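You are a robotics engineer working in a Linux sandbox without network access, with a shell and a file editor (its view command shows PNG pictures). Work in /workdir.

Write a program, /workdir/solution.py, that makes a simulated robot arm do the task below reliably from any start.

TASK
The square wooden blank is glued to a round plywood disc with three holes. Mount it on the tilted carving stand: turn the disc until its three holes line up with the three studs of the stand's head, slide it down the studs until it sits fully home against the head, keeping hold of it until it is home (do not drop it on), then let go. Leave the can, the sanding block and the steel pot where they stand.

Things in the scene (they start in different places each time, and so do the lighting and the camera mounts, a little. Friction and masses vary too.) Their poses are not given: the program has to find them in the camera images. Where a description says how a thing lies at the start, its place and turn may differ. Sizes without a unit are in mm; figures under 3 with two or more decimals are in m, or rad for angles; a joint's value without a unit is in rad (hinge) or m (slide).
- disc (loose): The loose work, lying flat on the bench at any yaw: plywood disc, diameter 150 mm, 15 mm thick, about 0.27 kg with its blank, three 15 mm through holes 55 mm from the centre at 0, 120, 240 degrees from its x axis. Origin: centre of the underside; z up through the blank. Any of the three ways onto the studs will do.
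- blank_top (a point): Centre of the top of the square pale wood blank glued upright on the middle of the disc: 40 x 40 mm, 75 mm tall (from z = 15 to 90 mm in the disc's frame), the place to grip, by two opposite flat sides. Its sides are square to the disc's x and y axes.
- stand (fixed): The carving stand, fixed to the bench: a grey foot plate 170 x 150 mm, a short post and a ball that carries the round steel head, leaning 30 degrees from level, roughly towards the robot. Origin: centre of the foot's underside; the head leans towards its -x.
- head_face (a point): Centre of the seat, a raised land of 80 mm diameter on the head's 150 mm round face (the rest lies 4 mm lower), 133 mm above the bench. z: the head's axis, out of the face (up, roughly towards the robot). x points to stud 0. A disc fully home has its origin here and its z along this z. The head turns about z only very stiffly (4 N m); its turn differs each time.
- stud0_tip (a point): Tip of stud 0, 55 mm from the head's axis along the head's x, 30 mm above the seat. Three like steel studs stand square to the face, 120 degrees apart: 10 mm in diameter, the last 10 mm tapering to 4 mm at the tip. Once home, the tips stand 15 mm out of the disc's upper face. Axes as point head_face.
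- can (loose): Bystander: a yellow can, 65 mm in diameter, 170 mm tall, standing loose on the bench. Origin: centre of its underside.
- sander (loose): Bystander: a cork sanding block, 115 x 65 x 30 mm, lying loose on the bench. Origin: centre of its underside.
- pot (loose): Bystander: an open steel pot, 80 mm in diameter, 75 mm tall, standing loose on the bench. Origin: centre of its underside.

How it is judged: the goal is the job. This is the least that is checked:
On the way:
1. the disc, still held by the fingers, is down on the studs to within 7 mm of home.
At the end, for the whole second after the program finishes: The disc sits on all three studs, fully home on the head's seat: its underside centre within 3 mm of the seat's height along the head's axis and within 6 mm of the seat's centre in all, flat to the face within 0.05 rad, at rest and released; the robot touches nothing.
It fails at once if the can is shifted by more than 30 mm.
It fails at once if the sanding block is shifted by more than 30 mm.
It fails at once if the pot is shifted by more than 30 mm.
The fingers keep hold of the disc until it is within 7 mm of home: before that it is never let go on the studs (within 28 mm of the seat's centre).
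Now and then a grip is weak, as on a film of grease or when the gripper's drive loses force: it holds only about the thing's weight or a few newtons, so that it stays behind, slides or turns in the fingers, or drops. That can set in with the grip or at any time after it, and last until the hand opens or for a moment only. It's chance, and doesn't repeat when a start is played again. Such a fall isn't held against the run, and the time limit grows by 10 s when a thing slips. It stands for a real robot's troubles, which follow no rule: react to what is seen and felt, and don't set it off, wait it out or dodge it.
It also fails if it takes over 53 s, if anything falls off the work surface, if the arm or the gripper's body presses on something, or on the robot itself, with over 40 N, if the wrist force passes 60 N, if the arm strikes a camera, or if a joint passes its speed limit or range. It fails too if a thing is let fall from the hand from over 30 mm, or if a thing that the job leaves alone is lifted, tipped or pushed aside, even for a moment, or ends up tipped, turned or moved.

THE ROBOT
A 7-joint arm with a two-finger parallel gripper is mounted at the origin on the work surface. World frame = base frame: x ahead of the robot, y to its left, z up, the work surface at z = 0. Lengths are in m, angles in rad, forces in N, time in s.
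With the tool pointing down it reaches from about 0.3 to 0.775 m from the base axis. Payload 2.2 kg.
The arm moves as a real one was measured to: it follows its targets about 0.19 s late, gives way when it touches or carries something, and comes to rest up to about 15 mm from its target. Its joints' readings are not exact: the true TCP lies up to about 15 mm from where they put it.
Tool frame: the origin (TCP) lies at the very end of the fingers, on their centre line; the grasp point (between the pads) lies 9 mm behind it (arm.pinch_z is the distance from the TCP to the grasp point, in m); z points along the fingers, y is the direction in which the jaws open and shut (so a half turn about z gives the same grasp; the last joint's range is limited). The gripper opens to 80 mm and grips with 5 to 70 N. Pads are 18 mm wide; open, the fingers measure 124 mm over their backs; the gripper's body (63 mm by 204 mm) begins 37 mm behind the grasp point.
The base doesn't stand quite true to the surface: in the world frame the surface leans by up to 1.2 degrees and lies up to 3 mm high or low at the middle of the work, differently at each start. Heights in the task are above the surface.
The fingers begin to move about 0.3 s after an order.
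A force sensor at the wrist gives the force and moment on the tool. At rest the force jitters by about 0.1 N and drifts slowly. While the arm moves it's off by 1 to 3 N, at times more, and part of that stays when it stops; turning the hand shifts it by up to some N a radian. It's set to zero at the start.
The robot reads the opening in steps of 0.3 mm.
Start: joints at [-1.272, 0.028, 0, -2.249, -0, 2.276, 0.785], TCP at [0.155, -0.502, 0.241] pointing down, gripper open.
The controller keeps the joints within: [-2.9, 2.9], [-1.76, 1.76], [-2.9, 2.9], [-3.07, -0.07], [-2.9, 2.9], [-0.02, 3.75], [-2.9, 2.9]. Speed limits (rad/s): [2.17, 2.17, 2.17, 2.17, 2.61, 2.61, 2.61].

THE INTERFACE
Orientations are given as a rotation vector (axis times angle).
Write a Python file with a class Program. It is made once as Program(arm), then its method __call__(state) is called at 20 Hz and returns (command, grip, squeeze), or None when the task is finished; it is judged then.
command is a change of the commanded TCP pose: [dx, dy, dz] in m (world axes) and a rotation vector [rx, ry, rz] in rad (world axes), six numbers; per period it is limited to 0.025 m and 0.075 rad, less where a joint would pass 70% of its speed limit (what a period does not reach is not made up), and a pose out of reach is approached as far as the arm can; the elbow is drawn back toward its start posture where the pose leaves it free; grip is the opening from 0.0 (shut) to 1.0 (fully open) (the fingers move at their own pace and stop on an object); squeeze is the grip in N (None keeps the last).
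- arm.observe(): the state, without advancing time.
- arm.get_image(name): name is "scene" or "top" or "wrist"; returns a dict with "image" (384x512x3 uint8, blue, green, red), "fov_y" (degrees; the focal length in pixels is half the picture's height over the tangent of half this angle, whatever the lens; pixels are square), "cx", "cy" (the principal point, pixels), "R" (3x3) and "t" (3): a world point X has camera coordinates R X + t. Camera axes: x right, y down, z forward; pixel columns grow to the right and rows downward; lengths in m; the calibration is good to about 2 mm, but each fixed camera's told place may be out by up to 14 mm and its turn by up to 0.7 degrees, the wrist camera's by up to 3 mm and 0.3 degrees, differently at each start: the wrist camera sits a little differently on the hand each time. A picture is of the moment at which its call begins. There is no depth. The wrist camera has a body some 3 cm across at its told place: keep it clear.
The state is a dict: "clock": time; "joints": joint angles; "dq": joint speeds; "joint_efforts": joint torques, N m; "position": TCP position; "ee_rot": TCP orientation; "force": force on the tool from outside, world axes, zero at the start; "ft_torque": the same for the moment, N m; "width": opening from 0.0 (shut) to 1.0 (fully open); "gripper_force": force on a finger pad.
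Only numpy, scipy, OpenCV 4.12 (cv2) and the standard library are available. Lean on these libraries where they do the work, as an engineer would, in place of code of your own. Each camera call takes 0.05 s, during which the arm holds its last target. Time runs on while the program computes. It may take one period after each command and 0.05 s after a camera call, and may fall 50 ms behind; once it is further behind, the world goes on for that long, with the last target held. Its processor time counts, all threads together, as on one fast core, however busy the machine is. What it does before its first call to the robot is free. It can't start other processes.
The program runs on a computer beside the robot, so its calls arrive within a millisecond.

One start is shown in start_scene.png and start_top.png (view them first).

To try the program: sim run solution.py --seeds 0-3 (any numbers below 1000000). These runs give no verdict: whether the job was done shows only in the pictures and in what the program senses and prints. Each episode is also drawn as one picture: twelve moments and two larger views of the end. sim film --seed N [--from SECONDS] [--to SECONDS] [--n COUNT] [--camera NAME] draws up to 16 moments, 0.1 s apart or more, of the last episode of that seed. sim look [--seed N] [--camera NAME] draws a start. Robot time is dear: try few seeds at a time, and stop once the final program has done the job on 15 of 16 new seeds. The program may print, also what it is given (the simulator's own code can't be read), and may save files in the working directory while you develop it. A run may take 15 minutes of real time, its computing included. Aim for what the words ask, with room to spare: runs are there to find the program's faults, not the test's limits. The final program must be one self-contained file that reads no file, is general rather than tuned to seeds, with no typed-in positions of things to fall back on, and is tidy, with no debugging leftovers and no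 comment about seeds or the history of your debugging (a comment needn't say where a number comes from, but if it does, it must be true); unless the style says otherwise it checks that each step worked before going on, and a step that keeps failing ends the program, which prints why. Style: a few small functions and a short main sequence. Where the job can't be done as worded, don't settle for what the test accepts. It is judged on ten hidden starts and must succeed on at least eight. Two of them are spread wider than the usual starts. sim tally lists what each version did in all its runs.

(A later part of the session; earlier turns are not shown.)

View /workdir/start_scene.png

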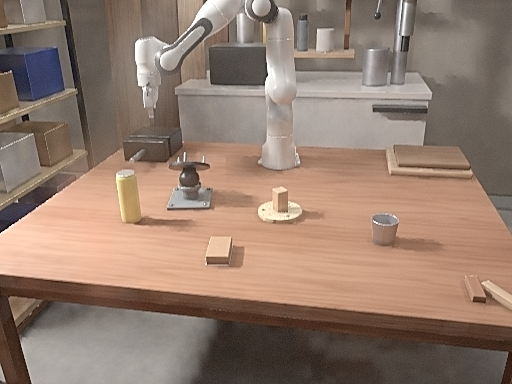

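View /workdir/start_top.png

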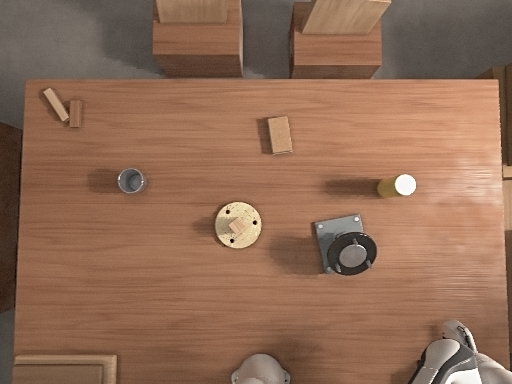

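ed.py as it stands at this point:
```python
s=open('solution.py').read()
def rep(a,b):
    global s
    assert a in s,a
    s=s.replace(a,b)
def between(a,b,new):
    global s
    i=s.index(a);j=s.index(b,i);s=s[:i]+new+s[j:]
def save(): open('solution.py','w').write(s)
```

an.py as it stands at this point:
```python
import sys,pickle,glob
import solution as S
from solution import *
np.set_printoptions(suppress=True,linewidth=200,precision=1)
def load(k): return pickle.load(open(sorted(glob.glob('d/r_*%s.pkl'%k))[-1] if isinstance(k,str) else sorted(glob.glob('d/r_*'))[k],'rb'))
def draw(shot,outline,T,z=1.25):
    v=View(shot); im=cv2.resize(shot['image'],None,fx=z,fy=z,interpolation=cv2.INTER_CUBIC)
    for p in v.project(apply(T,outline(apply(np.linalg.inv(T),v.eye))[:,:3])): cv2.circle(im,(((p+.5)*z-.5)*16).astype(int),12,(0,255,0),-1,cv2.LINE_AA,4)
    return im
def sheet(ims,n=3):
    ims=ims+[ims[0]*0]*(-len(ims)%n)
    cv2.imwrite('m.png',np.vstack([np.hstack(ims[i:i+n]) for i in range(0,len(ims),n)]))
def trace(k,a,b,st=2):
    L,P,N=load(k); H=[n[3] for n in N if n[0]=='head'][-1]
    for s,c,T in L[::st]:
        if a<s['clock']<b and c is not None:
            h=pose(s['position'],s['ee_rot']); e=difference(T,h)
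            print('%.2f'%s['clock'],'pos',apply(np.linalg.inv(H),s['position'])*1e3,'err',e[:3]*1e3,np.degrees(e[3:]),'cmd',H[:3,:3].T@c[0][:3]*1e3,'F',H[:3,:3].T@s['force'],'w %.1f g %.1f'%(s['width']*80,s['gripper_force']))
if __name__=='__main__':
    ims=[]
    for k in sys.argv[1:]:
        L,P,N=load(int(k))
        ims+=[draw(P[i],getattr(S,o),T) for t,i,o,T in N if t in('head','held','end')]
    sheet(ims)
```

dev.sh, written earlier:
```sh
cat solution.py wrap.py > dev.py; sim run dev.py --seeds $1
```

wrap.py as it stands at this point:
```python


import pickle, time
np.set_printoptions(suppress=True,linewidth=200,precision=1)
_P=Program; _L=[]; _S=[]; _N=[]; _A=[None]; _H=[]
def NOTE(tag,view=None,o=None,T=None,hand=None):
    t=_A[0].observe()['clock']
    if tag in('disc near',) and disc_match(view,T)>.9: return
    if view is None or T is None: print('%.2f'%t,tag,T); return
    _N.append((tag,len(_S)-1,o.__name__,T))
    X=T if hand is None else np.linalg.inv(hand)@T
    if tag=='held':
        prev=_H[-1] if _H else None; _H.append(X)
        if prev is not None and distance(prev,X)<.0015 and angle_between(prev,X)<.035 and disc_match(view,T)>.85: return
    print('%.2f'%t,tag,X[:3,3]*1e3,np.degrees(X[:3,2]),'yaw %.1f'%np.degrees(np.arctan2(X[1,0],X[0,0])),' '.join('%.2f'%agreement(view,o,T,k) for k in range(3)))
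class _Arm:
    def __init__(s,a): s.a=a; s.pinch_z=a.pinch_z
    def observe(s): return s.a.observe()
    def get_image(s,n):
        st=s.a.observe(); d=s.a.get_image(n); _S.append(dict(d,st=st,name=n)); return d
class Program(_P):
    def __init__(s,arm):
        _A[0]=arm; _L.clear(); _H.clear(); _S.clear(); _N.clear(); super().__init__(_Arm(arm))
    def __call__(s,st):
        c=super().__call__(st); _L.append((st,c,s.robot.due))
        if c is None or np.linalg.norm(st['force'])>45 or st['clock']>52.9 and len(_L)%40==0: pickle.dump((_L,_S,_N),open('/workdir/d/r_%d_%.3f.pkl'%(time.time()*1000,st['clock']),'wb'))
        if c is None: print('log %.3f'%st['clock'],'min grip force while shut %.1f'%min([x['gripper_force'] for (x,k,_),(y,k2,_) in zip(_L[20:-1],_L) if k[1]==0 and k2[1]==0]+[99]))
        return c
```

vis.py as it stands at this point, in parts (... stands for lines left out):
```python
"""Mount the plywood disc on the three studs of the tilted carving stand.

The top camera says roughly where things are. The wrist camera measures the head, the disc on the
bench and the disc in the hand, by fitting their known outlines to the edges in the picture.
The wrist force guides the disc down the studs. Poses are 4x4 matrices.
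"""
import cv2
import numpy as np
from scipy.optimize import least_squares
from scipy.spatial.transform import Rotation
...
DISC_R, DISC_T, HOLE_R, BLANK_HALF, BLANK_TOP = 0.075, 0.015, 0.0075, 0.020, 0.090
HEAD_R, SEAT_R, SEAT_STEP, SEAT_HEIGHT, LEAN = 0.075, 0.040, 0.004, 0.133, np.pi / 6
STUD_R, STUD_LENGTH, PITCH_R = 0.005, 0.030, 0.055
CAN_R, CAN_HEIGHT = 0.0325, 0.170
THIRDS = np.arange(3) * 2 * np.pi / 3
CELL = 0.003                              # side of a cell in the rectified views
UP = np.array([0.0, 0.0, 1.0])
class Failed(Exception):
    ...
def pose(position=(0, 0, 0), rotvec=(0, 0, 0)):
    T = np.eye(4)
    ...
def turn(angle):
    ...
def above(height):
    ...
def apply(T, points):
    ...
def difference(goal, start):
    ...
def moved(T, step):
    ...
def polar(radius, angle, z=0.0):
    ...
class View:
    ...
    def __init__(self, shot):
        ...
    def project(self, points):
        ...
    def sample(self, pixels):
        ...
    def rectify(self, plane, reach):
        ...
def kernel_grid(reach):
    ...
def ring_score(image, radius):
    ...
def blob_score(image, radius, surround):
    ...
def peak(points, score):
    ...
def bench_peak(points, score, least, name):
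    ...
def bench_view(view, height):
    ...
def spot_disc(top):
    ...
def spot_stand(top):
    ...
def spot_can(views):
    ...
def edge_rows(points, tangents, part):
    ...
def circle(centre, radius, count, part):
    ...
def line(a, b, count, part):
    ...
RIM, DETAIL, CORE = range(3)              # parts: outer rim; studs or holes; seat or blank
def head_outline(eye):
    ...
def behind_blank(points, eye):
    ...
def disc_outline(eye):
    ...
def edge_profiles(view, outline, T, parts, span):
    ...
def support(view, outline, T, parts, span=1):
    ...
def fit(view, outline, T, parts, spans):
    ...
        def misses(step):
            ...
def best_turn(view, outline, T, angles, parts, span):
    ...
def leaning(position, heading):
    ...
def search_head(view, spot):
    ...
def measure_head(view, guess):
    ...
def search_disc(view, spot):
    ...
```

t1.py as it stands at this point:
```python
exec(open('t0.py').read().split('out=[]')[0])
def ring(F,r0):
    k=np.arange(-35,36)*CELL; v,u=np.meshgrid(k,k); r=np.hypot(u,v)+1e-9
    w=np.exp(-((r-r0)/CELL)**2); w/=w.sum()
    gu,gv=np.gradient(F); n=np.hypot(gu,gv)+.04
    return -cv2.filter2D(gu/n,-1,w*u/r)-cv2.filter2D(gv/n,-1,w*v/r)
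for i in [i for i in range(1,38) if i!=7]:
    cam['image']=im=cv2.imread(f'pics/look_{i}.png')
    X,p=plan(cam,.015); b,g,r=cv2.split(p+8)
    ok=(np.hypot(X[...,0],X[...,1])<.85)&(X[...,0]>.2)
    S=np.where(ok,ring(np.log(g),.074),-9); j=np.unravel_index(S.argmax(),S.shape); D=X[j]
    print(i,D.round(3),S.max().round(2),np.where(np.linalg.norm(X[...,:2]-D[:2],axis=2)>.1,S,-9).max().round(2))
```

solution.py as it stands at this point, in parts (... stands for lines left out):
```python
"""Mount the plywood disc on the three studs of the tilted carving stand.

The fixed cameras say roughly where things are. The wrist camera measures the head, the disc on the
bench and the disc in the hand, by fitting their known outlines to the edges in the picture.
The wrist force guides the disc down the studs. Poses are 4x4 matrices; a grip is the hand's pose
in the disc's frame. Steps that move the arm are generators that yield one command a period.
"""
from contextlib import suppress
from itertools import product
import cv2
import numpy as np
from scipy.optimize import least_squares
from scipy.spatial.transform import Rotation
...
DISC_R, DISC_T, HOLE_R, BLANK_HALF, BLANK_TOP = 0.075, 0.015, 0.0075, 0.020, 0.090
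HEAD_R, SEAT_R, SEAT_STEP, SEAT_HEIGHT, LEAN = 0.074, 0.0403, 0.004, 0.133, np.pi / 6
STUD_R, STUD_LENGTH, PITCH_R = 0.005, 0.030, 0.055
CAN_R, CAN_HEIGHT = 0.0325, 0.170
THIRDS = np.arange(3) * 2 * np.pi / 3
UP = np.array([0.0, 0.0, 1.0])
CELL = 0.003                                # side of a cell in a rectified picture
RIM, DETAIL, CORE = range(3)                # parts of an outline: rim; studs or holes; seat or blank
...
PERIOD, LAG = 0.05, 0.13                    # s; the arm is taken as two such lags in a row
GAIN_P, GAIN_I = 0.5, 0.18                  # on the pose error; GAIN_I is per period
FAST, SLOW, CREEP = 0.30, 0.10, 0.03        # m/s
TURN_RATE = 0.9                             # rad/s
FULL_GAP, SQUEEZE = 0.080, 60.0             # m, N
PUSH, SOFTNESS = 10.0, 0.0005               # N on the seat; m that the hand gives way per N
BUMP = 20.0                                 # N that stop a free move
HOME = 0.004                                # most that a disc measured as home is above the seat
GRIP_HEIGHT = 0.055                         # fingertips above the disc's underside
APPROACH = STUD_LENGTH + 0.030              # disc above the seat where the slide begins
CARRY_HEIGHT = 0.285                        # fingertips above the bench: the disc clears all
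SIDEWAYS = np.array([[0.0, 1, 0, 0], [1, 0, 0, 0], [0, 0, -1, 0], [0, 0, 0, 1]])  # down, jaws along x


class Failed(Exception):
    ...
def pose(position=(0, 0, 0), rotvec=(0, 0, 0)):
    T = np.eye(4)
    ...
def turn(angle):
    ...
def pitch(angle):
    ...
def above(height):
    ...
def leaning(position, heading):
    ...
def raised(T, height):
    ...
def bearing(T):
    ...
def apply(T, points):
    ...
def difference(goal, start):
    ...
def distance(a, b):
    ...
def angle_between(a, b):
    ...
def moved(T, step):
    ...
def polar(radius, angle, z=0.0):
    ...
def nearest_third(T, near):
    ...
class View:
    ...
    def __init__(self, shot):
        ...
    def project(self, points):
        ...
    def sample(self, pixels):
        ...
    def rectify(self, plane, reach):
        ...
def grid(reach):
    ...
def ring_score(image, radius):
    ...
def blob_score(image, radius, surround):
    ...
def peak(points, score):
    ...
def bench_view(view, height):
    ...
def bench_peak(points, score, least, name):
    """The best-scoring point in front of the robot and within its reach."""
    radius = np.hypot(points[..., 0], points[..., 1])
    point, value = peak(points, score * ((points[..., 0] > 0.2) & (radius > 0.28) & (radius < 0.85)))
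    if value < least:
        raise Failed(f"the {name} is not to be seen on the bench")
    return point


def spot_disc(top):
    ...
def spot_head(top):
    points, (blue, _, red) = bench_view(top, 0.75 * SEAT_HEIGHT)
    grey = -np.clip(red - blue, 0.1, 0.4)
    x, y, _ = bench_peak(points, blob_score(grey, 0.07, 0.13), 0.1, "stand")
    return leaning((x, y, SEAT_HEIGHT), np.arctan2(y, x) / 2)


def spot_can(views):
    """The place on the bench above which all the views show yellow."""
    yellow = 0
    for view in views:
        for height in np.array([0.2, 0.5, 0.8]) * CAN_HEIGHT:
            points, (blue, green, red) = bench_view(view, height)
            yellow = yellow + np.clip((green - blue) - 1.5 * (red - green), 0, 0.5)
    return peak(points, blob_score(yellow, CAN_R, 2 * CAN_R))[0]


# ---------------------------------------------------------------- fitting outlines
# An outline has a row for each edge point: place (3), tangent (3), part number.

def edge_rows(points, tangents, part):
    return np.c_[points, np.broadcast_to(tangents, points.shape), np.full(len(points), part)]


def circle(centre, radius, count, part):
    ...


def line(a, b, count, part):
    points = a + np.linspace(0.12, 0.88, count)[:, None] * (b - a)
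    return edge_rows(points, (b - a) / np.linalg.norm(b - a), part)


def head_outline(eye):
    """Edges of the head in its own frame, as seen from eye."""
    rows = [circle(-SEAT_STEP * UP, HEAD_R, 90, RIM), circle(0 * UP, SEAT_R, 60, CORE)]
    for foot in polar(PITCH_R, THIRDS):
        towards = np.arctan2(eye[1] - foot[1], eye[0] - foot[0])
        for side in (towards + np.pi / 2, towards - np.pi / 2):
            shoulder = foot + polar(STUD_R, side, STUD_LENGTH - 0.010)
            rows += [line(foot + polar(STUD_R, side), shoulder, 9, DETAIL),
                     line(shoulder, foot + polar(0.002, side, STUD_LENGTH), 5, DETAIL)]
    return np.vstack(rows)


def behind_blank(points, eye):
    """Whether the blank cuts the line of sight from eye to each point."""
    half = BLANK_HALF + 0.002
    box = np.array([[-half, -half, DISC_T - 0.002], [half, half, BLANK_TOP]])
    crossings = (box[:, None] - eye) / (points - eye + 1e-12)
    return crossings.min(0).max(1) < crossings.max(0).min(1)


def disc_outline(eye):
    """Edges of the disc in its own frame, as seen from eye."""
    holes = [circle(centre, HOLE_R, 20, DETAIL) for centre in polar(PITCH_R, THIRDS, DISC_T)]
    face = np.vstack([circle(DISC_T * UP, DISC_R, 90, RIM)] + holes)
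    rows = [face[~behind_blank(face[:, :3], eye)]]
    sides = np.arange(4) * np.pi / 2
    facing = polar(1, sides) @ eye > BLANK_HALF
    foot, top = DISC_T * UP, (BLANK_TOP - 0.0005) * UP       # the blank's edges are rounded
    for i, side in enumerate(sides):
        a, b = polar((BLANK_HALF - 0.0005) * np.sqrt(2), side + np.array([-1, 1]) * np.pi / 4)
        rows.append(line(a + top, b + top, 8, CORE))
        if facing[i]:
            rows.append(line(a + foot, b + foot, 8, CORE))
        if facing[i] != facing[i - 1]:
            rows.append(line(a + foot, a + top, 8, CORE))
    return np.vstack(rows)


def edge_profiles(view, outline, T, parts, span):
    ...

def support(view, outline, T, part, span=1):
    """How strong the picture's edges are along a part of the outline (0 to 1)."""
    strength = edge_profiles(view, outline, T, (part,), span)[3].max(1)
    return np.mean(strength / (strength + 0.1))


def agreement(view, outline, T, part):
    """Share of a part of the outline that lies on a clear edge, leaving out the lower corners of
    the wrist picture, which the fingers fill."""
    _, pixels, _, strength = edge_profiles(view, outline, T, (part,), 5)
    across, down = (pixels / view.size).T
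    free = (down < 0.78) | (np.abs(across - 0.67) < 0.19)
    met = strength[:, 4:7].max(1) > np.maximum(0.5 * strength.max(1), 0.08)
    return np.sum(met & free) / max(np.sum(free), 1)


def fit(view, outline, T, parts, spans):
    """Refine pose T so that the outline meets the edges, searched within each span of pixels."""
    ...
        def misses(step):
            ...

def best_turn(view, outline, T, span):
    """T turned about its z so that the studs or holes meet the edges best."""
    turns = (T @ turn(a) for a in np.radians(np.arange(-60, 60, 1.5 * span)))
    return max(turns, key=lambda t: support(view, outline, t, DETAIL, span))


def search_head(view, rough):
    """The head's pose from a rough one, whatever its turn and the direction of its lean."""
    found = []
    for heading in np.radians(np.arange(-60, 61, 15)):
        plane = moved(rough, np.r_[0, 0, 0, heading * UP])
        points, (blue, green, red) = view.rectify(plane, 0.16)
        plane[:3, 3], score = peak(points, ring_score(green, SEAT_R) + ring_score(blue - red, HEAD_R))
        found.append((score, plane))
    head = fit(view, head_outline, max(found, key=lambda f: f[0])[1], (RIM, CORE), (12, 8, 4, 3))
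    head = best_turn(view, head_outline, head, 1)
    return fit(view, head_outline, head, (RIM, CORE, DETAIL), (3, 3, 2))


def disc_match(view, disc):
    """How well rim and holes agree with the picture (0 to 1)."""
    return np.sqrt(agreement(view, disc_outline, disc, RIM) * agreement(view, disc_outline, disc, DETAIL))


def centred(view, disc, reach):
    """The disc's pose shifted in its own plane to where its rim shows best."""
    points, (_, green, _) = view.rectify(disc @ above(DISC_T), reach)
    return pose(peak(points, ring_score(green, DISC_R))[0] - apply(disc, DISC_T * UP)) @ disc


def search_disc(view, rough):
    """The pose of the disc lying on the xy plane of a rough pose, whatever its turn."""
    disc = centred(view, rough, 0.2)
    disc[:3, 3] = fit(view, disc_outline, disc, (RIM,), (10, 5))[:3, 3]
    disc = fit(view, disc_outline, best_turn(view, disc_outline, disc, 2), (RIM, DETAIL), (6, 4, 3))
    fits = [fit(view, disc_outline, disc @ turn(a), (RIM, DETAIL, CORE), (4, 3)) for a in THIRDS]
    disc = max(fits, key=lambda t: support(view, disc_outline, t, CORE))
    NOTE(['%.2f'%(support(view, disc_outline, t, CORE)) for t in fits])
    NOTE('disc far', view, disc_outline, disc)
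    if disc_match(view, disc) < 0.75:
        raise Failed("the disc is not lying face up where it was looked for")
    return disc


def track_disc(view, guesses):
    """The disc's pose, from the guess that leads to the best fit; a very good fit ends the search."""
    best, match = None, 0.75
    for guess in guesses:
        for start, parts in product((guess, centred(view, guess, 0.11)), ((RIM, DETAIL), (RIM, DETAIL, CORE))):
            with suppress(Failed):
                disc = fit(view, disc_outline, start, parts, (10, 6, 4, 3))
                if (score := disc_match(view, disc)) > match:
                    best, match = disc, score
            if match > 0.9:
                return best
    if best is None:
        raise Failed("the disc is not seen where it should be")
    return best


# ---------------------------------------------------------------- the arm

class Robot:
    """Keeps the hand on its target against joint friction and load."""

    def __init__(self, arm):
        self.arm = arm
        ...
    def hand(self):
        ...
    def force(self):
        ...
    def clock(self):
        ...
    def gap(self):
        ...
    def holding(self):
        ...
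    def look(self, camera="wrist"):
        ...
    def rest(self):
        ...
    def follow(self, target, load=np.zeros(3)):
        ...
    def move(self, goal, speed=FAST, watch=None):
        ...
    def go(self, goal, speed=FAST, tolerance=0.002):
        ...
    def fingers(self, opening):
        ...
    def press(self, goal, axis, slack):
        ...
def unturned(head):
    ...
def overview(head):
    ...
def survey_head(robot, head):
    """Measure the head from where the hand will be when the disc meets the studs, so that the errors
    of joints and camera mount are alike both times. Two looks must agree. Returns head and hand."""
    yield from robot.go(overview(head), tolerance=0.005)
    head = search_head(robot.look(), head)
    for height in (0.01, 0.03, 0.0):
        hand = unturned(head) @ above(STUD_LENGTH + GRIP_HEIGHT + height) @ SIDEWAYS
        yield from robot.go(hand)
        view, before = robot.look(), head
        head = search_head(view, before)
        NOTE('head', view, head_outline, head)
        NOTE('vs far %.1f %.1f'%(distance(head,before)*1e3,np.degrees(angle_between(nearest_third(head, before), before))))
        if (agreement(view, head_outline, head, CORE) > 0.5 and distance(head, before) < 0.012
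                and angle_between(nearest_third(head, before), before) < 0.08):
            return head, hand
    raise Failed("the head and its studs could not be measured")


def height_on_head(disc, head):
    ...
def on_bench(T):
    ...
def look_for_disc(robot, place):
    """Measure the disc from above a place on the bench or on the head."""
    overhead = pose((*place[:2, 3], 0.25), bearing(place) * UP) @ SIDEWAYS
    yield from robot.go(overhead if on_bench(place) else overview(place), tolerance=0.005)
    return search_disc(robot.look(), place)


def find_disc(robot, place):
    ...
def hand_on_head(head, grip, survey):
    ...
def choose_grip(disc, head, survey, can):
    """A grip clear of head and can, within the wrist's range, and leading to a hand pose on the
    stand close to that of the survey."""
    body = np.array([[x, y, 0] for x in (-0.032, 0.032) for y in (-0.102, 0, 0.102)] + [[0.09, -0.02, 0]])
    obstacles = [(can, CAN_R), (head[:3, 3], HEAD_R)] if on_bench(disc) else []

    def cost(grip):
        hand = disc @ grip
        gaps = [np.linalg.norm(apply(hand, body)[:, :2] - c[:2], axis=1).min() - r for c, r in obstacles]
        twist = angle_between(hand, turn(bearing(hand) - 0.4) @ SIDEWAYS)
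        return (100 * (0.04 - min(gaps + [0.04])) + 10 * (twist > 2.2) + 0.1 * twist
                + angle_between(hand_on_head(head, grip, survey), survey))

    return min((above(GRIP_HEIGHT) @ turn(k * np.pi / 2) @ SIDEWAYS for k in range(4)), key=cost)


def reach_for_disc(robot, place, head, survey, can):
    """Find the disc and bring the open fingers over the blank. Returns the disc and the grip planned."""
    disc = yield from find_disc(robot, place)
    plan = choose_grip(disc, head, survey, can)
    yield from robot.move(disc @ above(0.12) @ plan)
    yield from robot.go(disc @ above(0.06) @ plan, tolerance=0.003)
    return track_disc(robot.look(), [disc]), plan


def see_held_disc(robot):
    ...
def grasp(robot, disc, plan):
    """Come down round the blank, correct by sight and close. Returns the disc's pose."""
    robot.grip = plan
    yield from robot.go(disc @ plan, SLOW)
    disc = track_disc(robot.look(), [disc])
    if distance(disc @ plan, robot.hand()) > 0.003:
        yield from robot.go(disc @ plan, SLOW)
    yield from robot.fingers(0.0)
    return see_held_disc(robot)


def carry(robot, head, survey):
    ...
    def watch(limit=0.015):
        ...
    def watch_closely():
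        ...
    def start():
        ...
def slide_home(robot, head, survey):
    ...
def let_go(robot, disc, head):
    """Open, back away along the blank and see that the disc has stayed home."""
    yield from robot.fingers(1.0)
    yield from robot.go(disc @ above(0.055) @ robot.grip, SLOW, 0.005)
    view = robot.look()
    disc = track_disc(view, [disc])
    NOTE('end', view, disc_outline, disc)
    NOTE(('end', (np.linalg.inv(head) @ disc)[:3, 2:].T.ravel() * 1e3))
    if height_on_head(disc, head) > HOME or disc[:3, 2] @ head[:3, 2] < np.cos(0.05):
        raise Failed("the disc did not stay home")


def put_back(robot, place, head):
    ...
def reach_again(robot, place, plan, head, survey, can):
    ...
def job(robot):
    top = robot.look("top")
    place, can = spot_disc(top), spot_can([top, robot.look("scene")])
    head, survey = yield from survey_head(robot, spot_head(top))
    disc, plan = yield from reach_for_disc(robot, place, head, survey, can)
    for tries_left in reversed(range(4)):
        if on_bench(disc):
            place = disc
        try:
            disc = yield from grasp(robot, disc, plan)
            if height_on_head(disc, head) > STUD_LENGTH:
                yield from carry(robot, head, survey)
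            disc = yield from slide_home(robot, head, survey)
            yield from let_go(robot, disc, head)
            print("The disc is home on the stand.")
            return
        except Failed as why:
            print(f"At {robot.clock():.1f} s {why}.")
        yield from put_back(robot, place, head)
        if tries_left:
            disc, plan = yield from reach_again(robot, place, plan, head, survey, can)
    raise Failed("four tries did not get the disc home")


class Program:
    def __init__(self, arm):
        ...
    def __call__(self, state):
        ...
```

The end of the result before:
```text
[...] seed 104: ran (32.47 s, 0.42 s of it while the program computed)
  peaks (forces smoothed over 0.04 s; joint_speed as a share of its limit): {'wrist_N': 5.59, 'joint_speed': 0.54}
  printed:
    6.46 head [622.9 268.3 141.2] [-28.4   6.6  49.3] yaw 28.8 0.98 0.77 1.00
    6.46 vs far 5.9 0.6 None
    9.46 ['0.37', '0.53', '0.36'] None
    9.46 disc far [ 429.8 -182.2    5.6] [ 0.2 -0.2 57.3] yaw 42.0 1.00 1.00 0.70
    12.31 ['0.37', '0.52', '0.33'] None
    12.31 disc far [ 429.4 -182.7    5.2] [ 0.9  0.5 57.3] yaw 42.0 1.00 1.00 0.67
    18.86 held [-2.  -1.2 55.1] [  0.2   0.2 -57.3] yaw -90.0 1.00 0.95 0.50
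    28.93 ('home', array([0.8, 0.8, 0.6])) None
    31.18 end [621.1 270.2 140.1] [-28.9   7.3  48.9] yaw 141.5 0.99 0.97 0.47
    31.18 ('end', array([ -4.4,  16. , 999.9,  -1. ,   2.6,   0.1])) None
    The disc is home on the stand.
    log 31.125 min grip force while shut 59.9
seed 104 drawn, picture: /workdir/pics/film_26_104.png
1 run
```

```bash
cd /workdir; python3 - <<'E'
from ed import *
import ed,re
ed.s=re.sub(r'^ *NOTE\(.*\n','',ed.s,flags=re.M)
rep('''    view = robot.look()
    disc = track_disc(view, [disc])
    if height_on_head(disc, head) > HOME or disc[:3, 2] @ head[:3, 2] < np.cos(0.05):
        raise Failed("the disc did not stay home")
''','''    disc = track_disc(robot.look(), [disc])
    height, tilt = height_on_head(disc, head), np.linalg.norm(disc[:3, 2] - head[:3, 2])
    if height > 0.003 or tilt > 0.05:
        raise Failed("the disc did not stay home")
    print(f"The disc is home: {1000 * height:.1f} mm above the seat, {tilt:.3f} rad from flat.")
''')
rep('''            yield from let_go(robot, disc, head)
            print("The disc is home on the stand.")
            return
''','''            yield from let_go(robot, disc, head)
            return
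''')
rep("HOME = 0.004                                # most that a disc measured as home is above the seat","HOME = 0.004                                # most that the disc may be above the seat when let go")
rep("[[x, y, 0] for x in (-0.032, 0.032) for y in (-0.102, 0, 0.102)] + [[0.09, -0.02, 0]])","[*product((-0.032, 0, 0.032), np.linspace(-0.102, 0.102, 7), [0]), (0.09, -0.02, 0)])")
rep('''    """A grip clear of head and can, within the wrist's range, and leading to a hand pose on the
    stand close to that of the survey."""''','''    """A grip that keeps the gripper's body and the camera clear of head and can, is within the
    wrist's range, and leads to a hand pose on the stand close to that of the survey."""''')
rep('''    errors of''','x') if 0 else None
rep('''    """Measure the head from where the hand will be when the disc meets the studs, so that the errors
    of joints and camera mount are alike both times. Two looks must agree. Returns head and hand."""''','''    """Measure the head from where the hand will be when the disc meets the studs, so that the errors
    of joints and camera mount are alike both times. The jaws lie along the slope, where gravity
    cannot turn the disc between them. Two looks must agree. Returns the head and that hand pose."""''')
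save()
E
cat > wrap.py <<'E'


import pickle, time
_P=Program; _L=[]; _S=[]; _N=[]
def _hook(name,tag,o):
    f=globals()[name]
    def g(*a):
        T=f(*a); _N.append((tag,len(_S)-1,o,T)); return T
    globals()[name]=g
_hook('search_head','head','head_outline');_hook('search_disc','far','disc_outline');_hook('track_disc','held','disc_outline')
class _Arm:
    def __init__(s,a): s.a=a; s.pinch_z=a.pinch_z
    def observe(s): return s.a.observe()
    def get_image(s,n):
        st=s.a.observe(); d=s.a.get_image(n); _S.append(dict(d,st=st,name=n)); return d
class Program(_P):
    def __init__(s,arm):
        _L.clear(); _S.clear(); _N.clear(); super().__init__(_Arm(arm))
    def __call__(s,st):
        c=super().__call__(st); _L.append((st,c,s.robot.due))
        if c is None or np.linalg.norm(st['force'])>45 or st['clock']>52.5 and len(_L)%100==0:
            pickle.dump((_L,_S,_N),open('/workdir/d/r_%d_%.3f.pkl'%(time.time()*1000,st['clock']),'wb')); print('log %.3f'%st['clock'])
        return c
E
sh dev.sh 5,25,12,35; python3 -c "
from an import *
ims=[]
for k in range(-20,0):
    L,P,N=load(k); v=View(P[0]); c=spot_can([v,View(P[1])]); im=P[0]['image'].copy()
    cv2.circle(im,v.project(np.r_[c[:2],.17]).astype(int),3,(0,0,255),-1)
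    st=[s for s,c_,T in L if s['gripper_force']>50][0]; h=pose(st['position'],st['ee_rot'])
    cv2.polylines(im,[v.project(apply(h,np.array([[.032,.102,-.05],[-.032,.102,-.05],[-.032,-.102,-.05],[.032,-.102,-.05],[.09,-.02,-.09]]))).astype(np.int32)],True,(0,255,0))
    ims.append(im[100:290,90:450])
sheet(ims,4)"
```

View /workdir/m.png

```text
seed 5: ran (33.98 s, 0.83 s of it while the program computed)
  peaks (forces smoothed over 0.04 s; joint_speed as a share of its limit): {'wrist_N': 8.78, 'joint_speed': 0.51}
  printed:
    The disc is home: 0.1 mm above the seat, 0.014 rad from flat.
    log 32.633
seed 25: ran (27.42 s, 1.18 s of it while the program computed)
  peaks (forces smoothed over 0.04 s; joint_speed as a share of its limit): {'wrist_N': 8.08, 'joint_speed': 0.39}
  printed:
    The disc is home: 0.1 mm above the seat, 0.008 rad from flat.
    log 26.075
seed 12: ran (28.09 s, 0.24 s of it while the program computed)
  peaks (forces smoothed over 0.04 s; joint_speed as a share of its limit): {'wrist_N': 5.3, 'joint_speed': 0.43}
  printed:
    The disc is home: 0.2 mm above the seat, 0.009 rad from flat.
    log 26.742
seed 35: ran (44.99 s, 1.59 s of it while the program computed)
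  peaks (forces smoothed over 0.04 s; joint_speed as a share of its limit): {'wrist_N': 5.9, 'joint_speed': 0.55}
  printed:
    At 19.1 s the disc is not seen where it should be.
    The disc is home: 0.2 mm above the seat, 0.006 rad from flat.
    log 43.642
seed 5 drawn, picture: /workdir/pics/film_30_5.png
seed 12 drawn, picture: /workdir/pics/film_30_12.png
seed 25 drawn, picture: /workdir/pics/film_30_25.png
seed 35 drawn, picture: /workdir/pics/film_30_35.png
4 run
```

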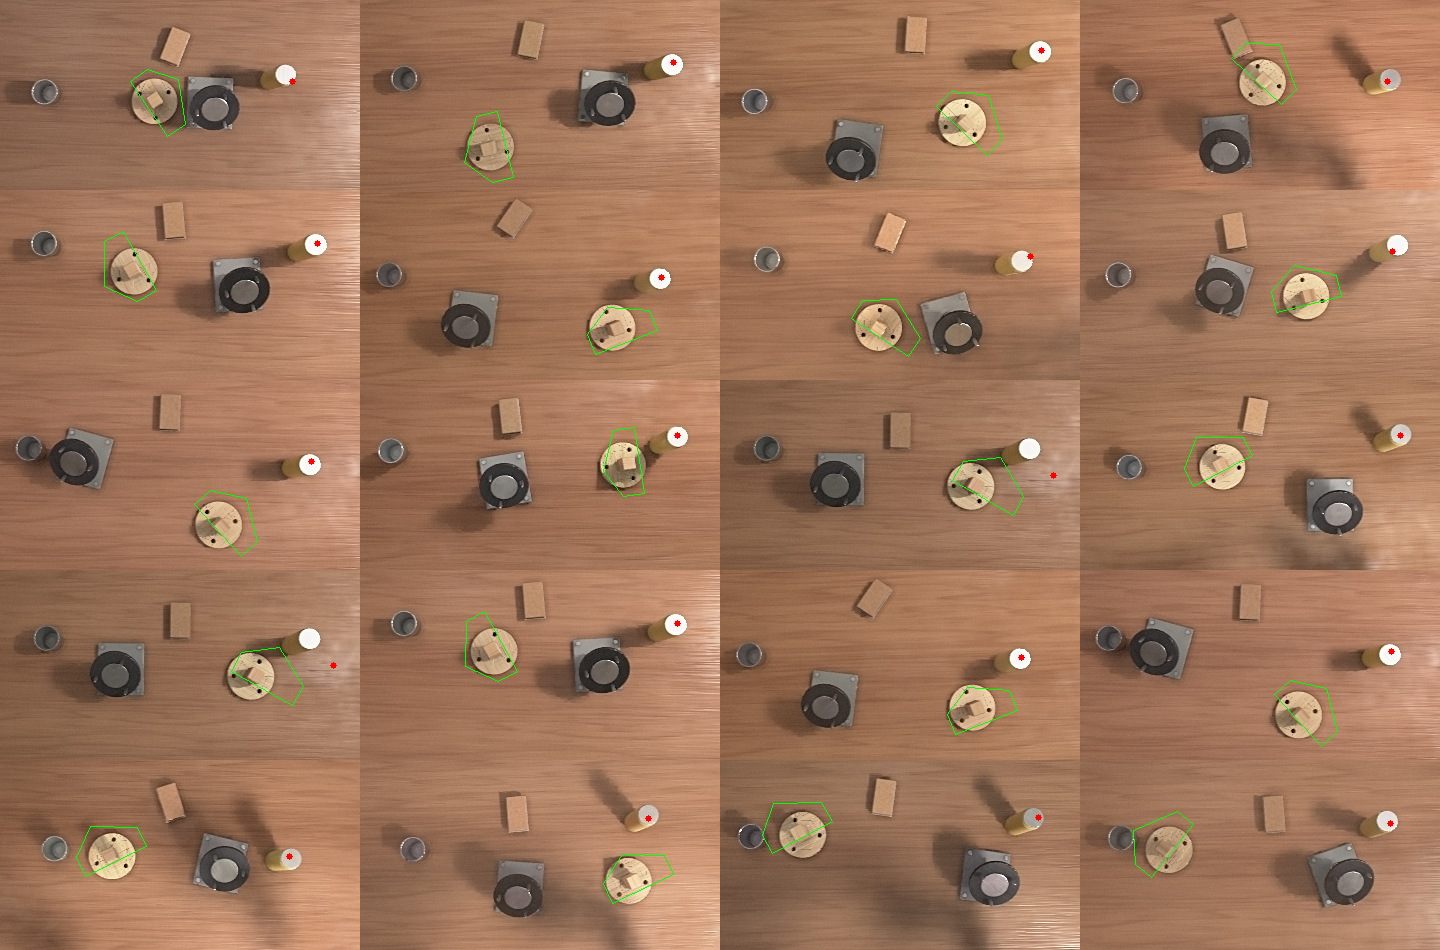

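```bash
cd /workdir; python3 - <<'E'
from ed import *
between('def spot_can','# ---------------------------------------------------------------- fitting','''def spot_can(top):
    """The centre of the can's lid: a grey circle with yellow below it."""
    _, (blue, green, red) = bench_view(top, 0.15 * CAN_HEIGHT)
    yellow = cv2.blur(np.clip(4 * (green - blue) - 5 * (red - green), 0, 1), (9, 9))
    points, (blue, _, red) = bench_view(top, CAN_HEIGHT)
    return bench_peak(points, ring_score(blue - red, CAN_R) * (yellow + 0.2), 0, "can")


''')
rep('spot_can([top, robot.look("scene")])','spot_can(top)')
rep('The fixed cameras say','The top camera says')
rep('(radius < 0.85)','(radius < 0.95)')
save()
E
python3 -c "
from an import *
cam=load(0)[1][0]; shots=[load(k)[1][0] for k in range(-20,0)]+[dict(cam,image=cv2.imread(f'pics/look_{i}.png')) for i in range(1,38) if i!=7]
pk=S.peak
def spy(p,s):
    a,b=pk(p,s); print('%.2f/%.2f'%(b,s[np.linalg.norm(p-a,axis=2)>.15].max()),end=' '); return a,b
S.peak=spy; ims=[]
for s in shots:
    v=View(s);im=s['image'].copy()
    for p,c in((spot_can(v),(0,0,255)),(spot_disc(v)[:3,3],(255,0,0)),(spot_head(v)[:3,3],(0,255,0))): cv2.circle(im,v.project(p).astype(int),4,c,-1)
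    print(end='| ');ims.append(cv2.resize(im[100:290,90:450],None,fx=.7,fy=.7))
sheet(ims,7); import shutil; shutil.copy('m.png','m2.png'); print()
ims=[]
for k in('43.642','26.075','32.633'):
    L,P,N=load(k)
    M=[(disc_match(View(P[i]),T),i,T) for t,i,o,T in N if t=='held']; print(' '.join('%.1f:%.2f'%(P[i]['st']['clock'],m) for m,i,T in M))
    for m,i,T in sorted(M,key=lambda x:x[0])[:2]: ims.append(draw(P[i],disc_outline,T)); print([agreement(View(P[i]),disc_outline,T,k) for k in range(3)])
L,P,N=load('43.642'); j=[i for i,p in enumerate(P) if 18<p['st']['clock']<19.1]; ims+=[cv2.resize(P[i]['image'],(640,480)) for i in j[-3:]]
sheet(ims)"
```

View /workdir/m2.png

View /workdir/m.png

```text
0.45/0.10 0.83/0.28 0.29/0.12 | 0.80/0.11 0.74/0.29 0.29/0.08 | 0.83/0.12 0.80/0.21 0.29/0.09 | 0.60/0.12 0.79/0.27 0.27/0.11 | 0.60/0.12 0.76/0.30 0.28/0.12 | 0.44/0.12 0.80/0.24 0.26/0.08 | 0.72/0.11 0.80/0.23 0.21/0.07 | 0.48/0.10 0.79/0.27 0.24/0.07 | 0.58/0.12 0.77/0.20 0.28/0.11 | 0.66/0.13 0.80/0.26 0.30/0.09 | 0.56/0.12 0.80/0.25 0.30/0.09 | 0.59/0.12 0.81/0.24 0.30/0.10 | 0.56/0.12 0.80/0.25 0.30/0.09 | 0.60/0.12 0.76/0.30 0.28/0.12 | 0.44/0.12 0.80/0.24 0.26/0.08 | 0.58/0.12 0.77/0.20 0.28/0.11 | 0.78/0.15 0.80/0.26 0.30/0.10 | 0.21/0.11 0.72/0.22 0.25/0.11 | 0.55/0.11 0.81/0.24 0.30/0.09 | 0.40/0.10 0.75/0.21 0.28/0.08 | 0.80/0.14 0.81/0.36 0.30/0.11 | 0.49/0.11 0.80/0.24 0.30/0.10 | 0.44/0.11 0.78/0.23 0.27/0.11 | 0.42/0.12 0.77/0.22 0.29/0.11 | 0.57/0.11 0.81/0.23 0.30/0.09 | 0.38/0.11 0.77/0.20 0.26/0.08 | 0.66/0.11 0.81/0.26 0.30/0.20 | 0.66/0.11 0.76/0.21 0.30/0.10 | 0.40/0.11 0.82/0.24 0.27/0.10 | 0.71/0.11 0.72/0.22 0.27/0.09 | 0.83/0.13 0.78/0.25 0.28/0.10 | 0.75/0.15 0.81/0.25 0.30/0.11 | 0.44/0.11 0.80/0.25 0.29/0.09 | 0.52/0.11 0.80/0.27 0.30/0.12 | 0.61/0.11 0.72/0.23 0.26/0.09 | 0.65/0.13 0.76/0.26 0.30/0.14 | 0.37/0.10 0.78/0.22 0.29/0.09 | 0.59/0.12 0.76/0.26 0.30/0.12 | 0.28/0.10 0.77/0.22 0.29/0.09 | 0.25/0.11 0.82/0.24 0.25/0.15 | 0.33/0.10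 0.78/0.21 0.24/0.12 | 0.44/0.11 0.82/0.29 0.30/0.10 | 0.57/0.13 0.79/0.19 0.30/0.08 | 0.59/0.11 0.79/0.21 0.27/0.10 | 0.23/0.11 0.69/0.23 0.25/0.08 | 0.65/0.12 0.75/0.23 0.29/0.09 | 0.66/0.11 0.79/0.27 0.30/0.09 | 0.31/0.12 0.81/0.22 0.29/0.10 | 0.83/0.12 0.78/0.22 0.29/0.09 | 0.62/0.11 0.80/0.28 0.27/0.11 | 0.42/0.10 0.78/0.27 0.29/0.15 | 0.80/0.11 0.73/0.28 0.29/0.08 | 0.81/0.15 0.80/0.26 0.30/0.09 | 0.21/0.10 0.73/0.23 0.24/0.07 | 0.41/0.10 0.74/0.21 0.28/0.08 | 0.41/0.12 0.76/0.19 0.29/0.10 | 
11.9:1.00 13.8:1.00 14.7:1.00 15.1:1.00 15.6:0.94 16.0:0.96 16.4:0.98 17.2:0.96 17.7:0.96 18.1:0.90 26.1:0.98 28.1:1.00 29.0:1.00 29.4:1.00 29.9:0.97 30.4:0.95 30.8:0.95 31.6:0.97 32.1:0.95 32.5:0.95 33.0:0.75 33.7:0.87 34.4:0.89 35.0:0.92 35.2:0.96 36.6:0.88 41.4:0.95 43.6:1.00
[np.float64(0.9487179487179487), np.float64(0.6), np.float64(0.6363636363636364)]
[np.float64(1.0), np.float64(0.75), np.float64(0.3939393939393939)]
10.4:1.00 12.2:0.96 13.2:0.96 13.6:0.96 14.0:0.93 14.5:0.96 15.0:0.83 16.0:0.90 16.7:0.91 17.2:0.89 17.9:0.84 18.5:0.93 18.7:0.94 19.8:0.92 23.9:0.94 26.1:0.97
[np.float64(0.9555555555555556), np.float64(0.72), np.float64(0.8333333333333334)]
[np.float64(0.7804878048780488), np.float64(0.9), np.float64(0.525)]
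12.2:1.00 14.1:0.93 15.0:1.00 15.4:1.00 15.9:0.98 16.4:0.97 16.8:0.95 17.6:0.98 18.1:0.98 18.5:0.88 19.2:0.94 19.6:0.80 20.3:0.93 20.8:0.95 21.1:0.94 22.8:0.91 30.4:0.96 32.6:0.98
[np.float64(0.8571428571428571), np.float64(0.7391304347826086), np.float64(0.9117647058823529)]
[np.float64(0.9069767441860465), np.float64(0.8571428571428571), np.float64(0.7714285714285715)]
```

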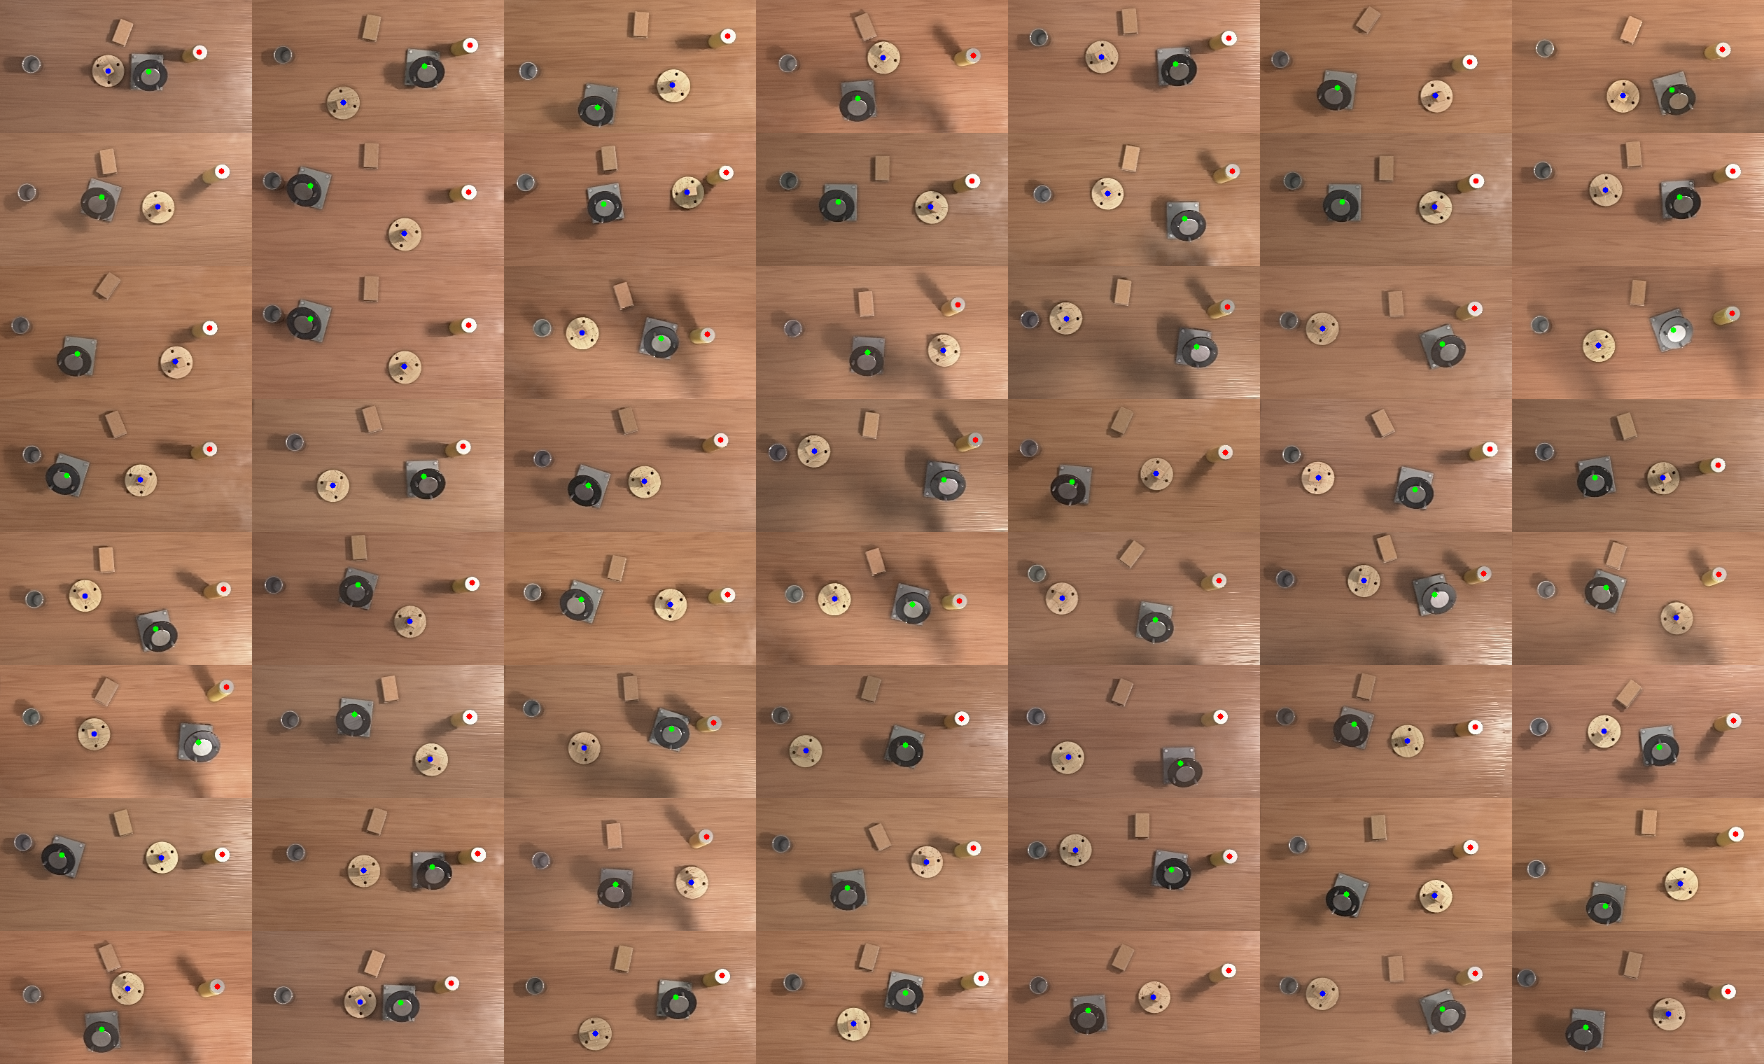

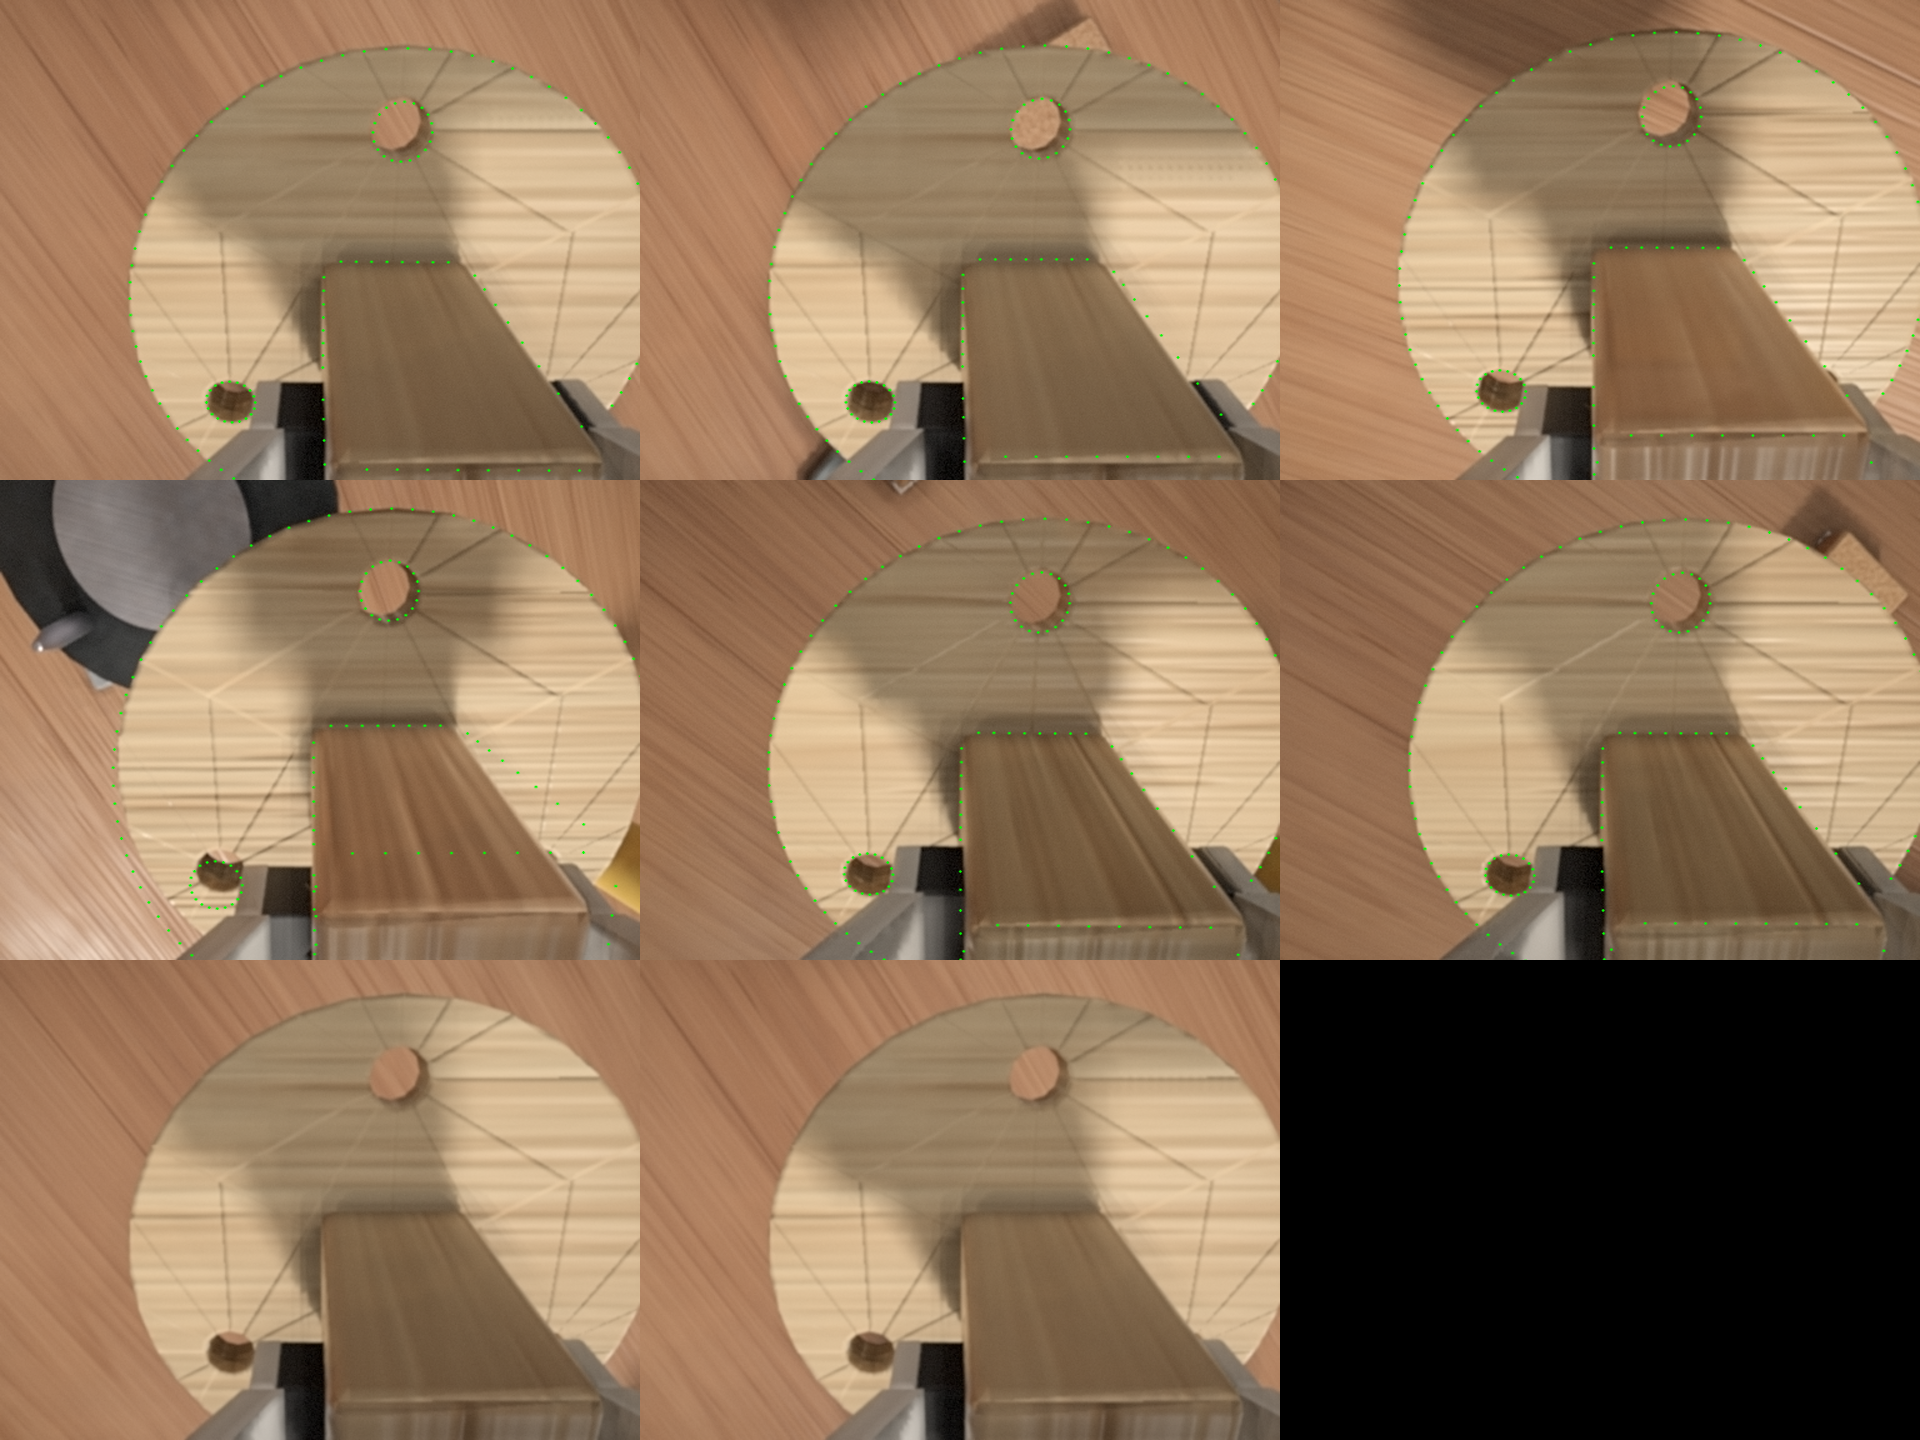

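```bash
cd /workdir; python3 - <<'E'
from ed import *
between('def agreement','def fit(','''def agreement(view, outline, T, part):
    """Share of a part of the outline that lies on a clear edge."""
    strength = edge_profiles(view, outline, T, (part,), 5)[3]
    return np.mean(strength[:, 4:7].max(1) > np.maximum(0.5 * strength.max(1), 0.06))


''')
between('def disc_match','def centred','''def is_disc(view, disc):
    """Whether rim and holes agree with the picture, allowing for what the fingers hide."""
    return agreement(view, disc_outline, disc, RIM) > 0.7 and agreement(view, disc_outline, disc, DETAIL) > 0.55


''')
rep("if disc_match(view, disc) < 0.75:","if not is_disc(view, disc):")
between('def track_disc','# ---------------------------------------------------------------- the arm','''def track_disc(view, guesses):
    """The disc's pose: a guess that the picture confirms, or else the best fit reached from any."""
    fits = []
    for guess in guesses:
        for start, parts in product((guess, centred(view, guess, 0.11)), ((RIM, DETAIL), (RIM, DETAIL, CORE))):
            with suppress(Failed):
                disc = fit(view, disc_outline, start, parts, (10, 6, 4, 3))
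                if is_disc(view, disc):
                    if distance(disc, guess) < 0.0015 and angle_between(disc, guess) < 0.025:
                        return disc
                    fits.append(disc)
    if not fits:
        raise Failed("the disc is not seen where it should be")
    return max(fits, key=lambda disc: sum(weight * agreement(view, disc_outline, disc, part)
                                          for part, weight in ((RIM, 2), (DETAIL, 1), (CORE, 0.5))))


''')
save()
E
cat > t7.py <<'E'
from an import *
import time
from multiprocessing import Pool
np.set_printoptions(precision=2)
fs=[f for f in sorted(glob.glob('d/r_*'))[2:] if not any(k in f for k in('28.075','26.317','41.750'))]
def one(f):
    L,P,N=pickle.load(open(f,'rb')); rng=np.random.default_rng(0)
    idx=[i for i,p in enumerate(P) if p['name']=='wrist' and p['st']['gripper_force']>50]
    if '43.642' in f: idx=[i for i in idx if P[i]['st']['clock']<20]
    if '36.958' in f: idx=[i for i in idx if P[i]['st']['clock']>20]
    hand=lambda i: pose(P[i]['st']['position'],P[i]['st']['ee_rot'])
    X=[np.linalg.inv(hand(i))@T for t,i,o,T in N if t=='held' and i in idx]
    ref=moved(X[0],np.median([difference(x,X[0]) for x in X],0)); out=[]
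    for i in idx:
        v=View(P[i]);h=hand(i)
        for mode in(0,1):
            g=ref if mode==0 else pose((0,0,-.009))@pitch(rng.uniform(-.12,.12))@pose((0,0,.009-rng.uniform(-.006,.012)))@ref
            t=time.process_time()
            try: d=difference(np.linalg.inv(h)@track_disc(v,(h@above(s)@g for s in(0,.008,-.008,.016))),ref); e=[np.linalg.norm(d[:3])*1e3,np.linalg.norm(d[3:])*57.3]
            except Failed: e=[np.nan]*2
            out.append([mode,*e,time.process_time()-t,agreement(v,disc_outline,h@ref,0),agreement(v,disc_outline,h@ref,1),i==idx[-1]])
    return out
R=np.vstack(Pool(4).map(one,fs))
for m in(0,1):
  for last in(0,1):
    r=R[(R[:,0]==m)&(R[:,6]==last)]; print(m,last,len(r),'fail',np.isnan(r[:,1]).sum(),'mm',np.nanpercentile(r[:,1],[50,90,99,100]),'deg',np.nanpercentile(r[:,2],[50,90,99,100]),'t',r[:,3].mean().round(3),np.percentile(r[:,4:6],[0,2,10],0).T.ravel())
E
python3 t7.py
```

```text
0 0 217 fail 0 mm [0.23 0.64 1.02 1.21] deg [0.32 0.67 1.19 1.42] t 0.017 [0.83 0.86 0.9  0.73 0.76 0.8 ]
0 1 18 fail 0 mm [0.39 0.93 2.11 2.34] deg [0.32 1.09 1.88 2.03] t 0.031 [0.39 0.55 0.86 0.5  0.58 0.77]
1 0 217 fail 5 mm [0.27 0.6  0.97 1.23] deg [0.57 1.34 2.73 3.03] t 0.251 [0.83 0.86 0.9  0.73 0.76 0.8 ]
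1 1 18 fail 1 mm [0.51 0.78 2.1  2.34] deg [0.77 1.57 1.87 1.92] t 0.241 [0.39 0.55 0.86 0.5  0.58 0.77]
```

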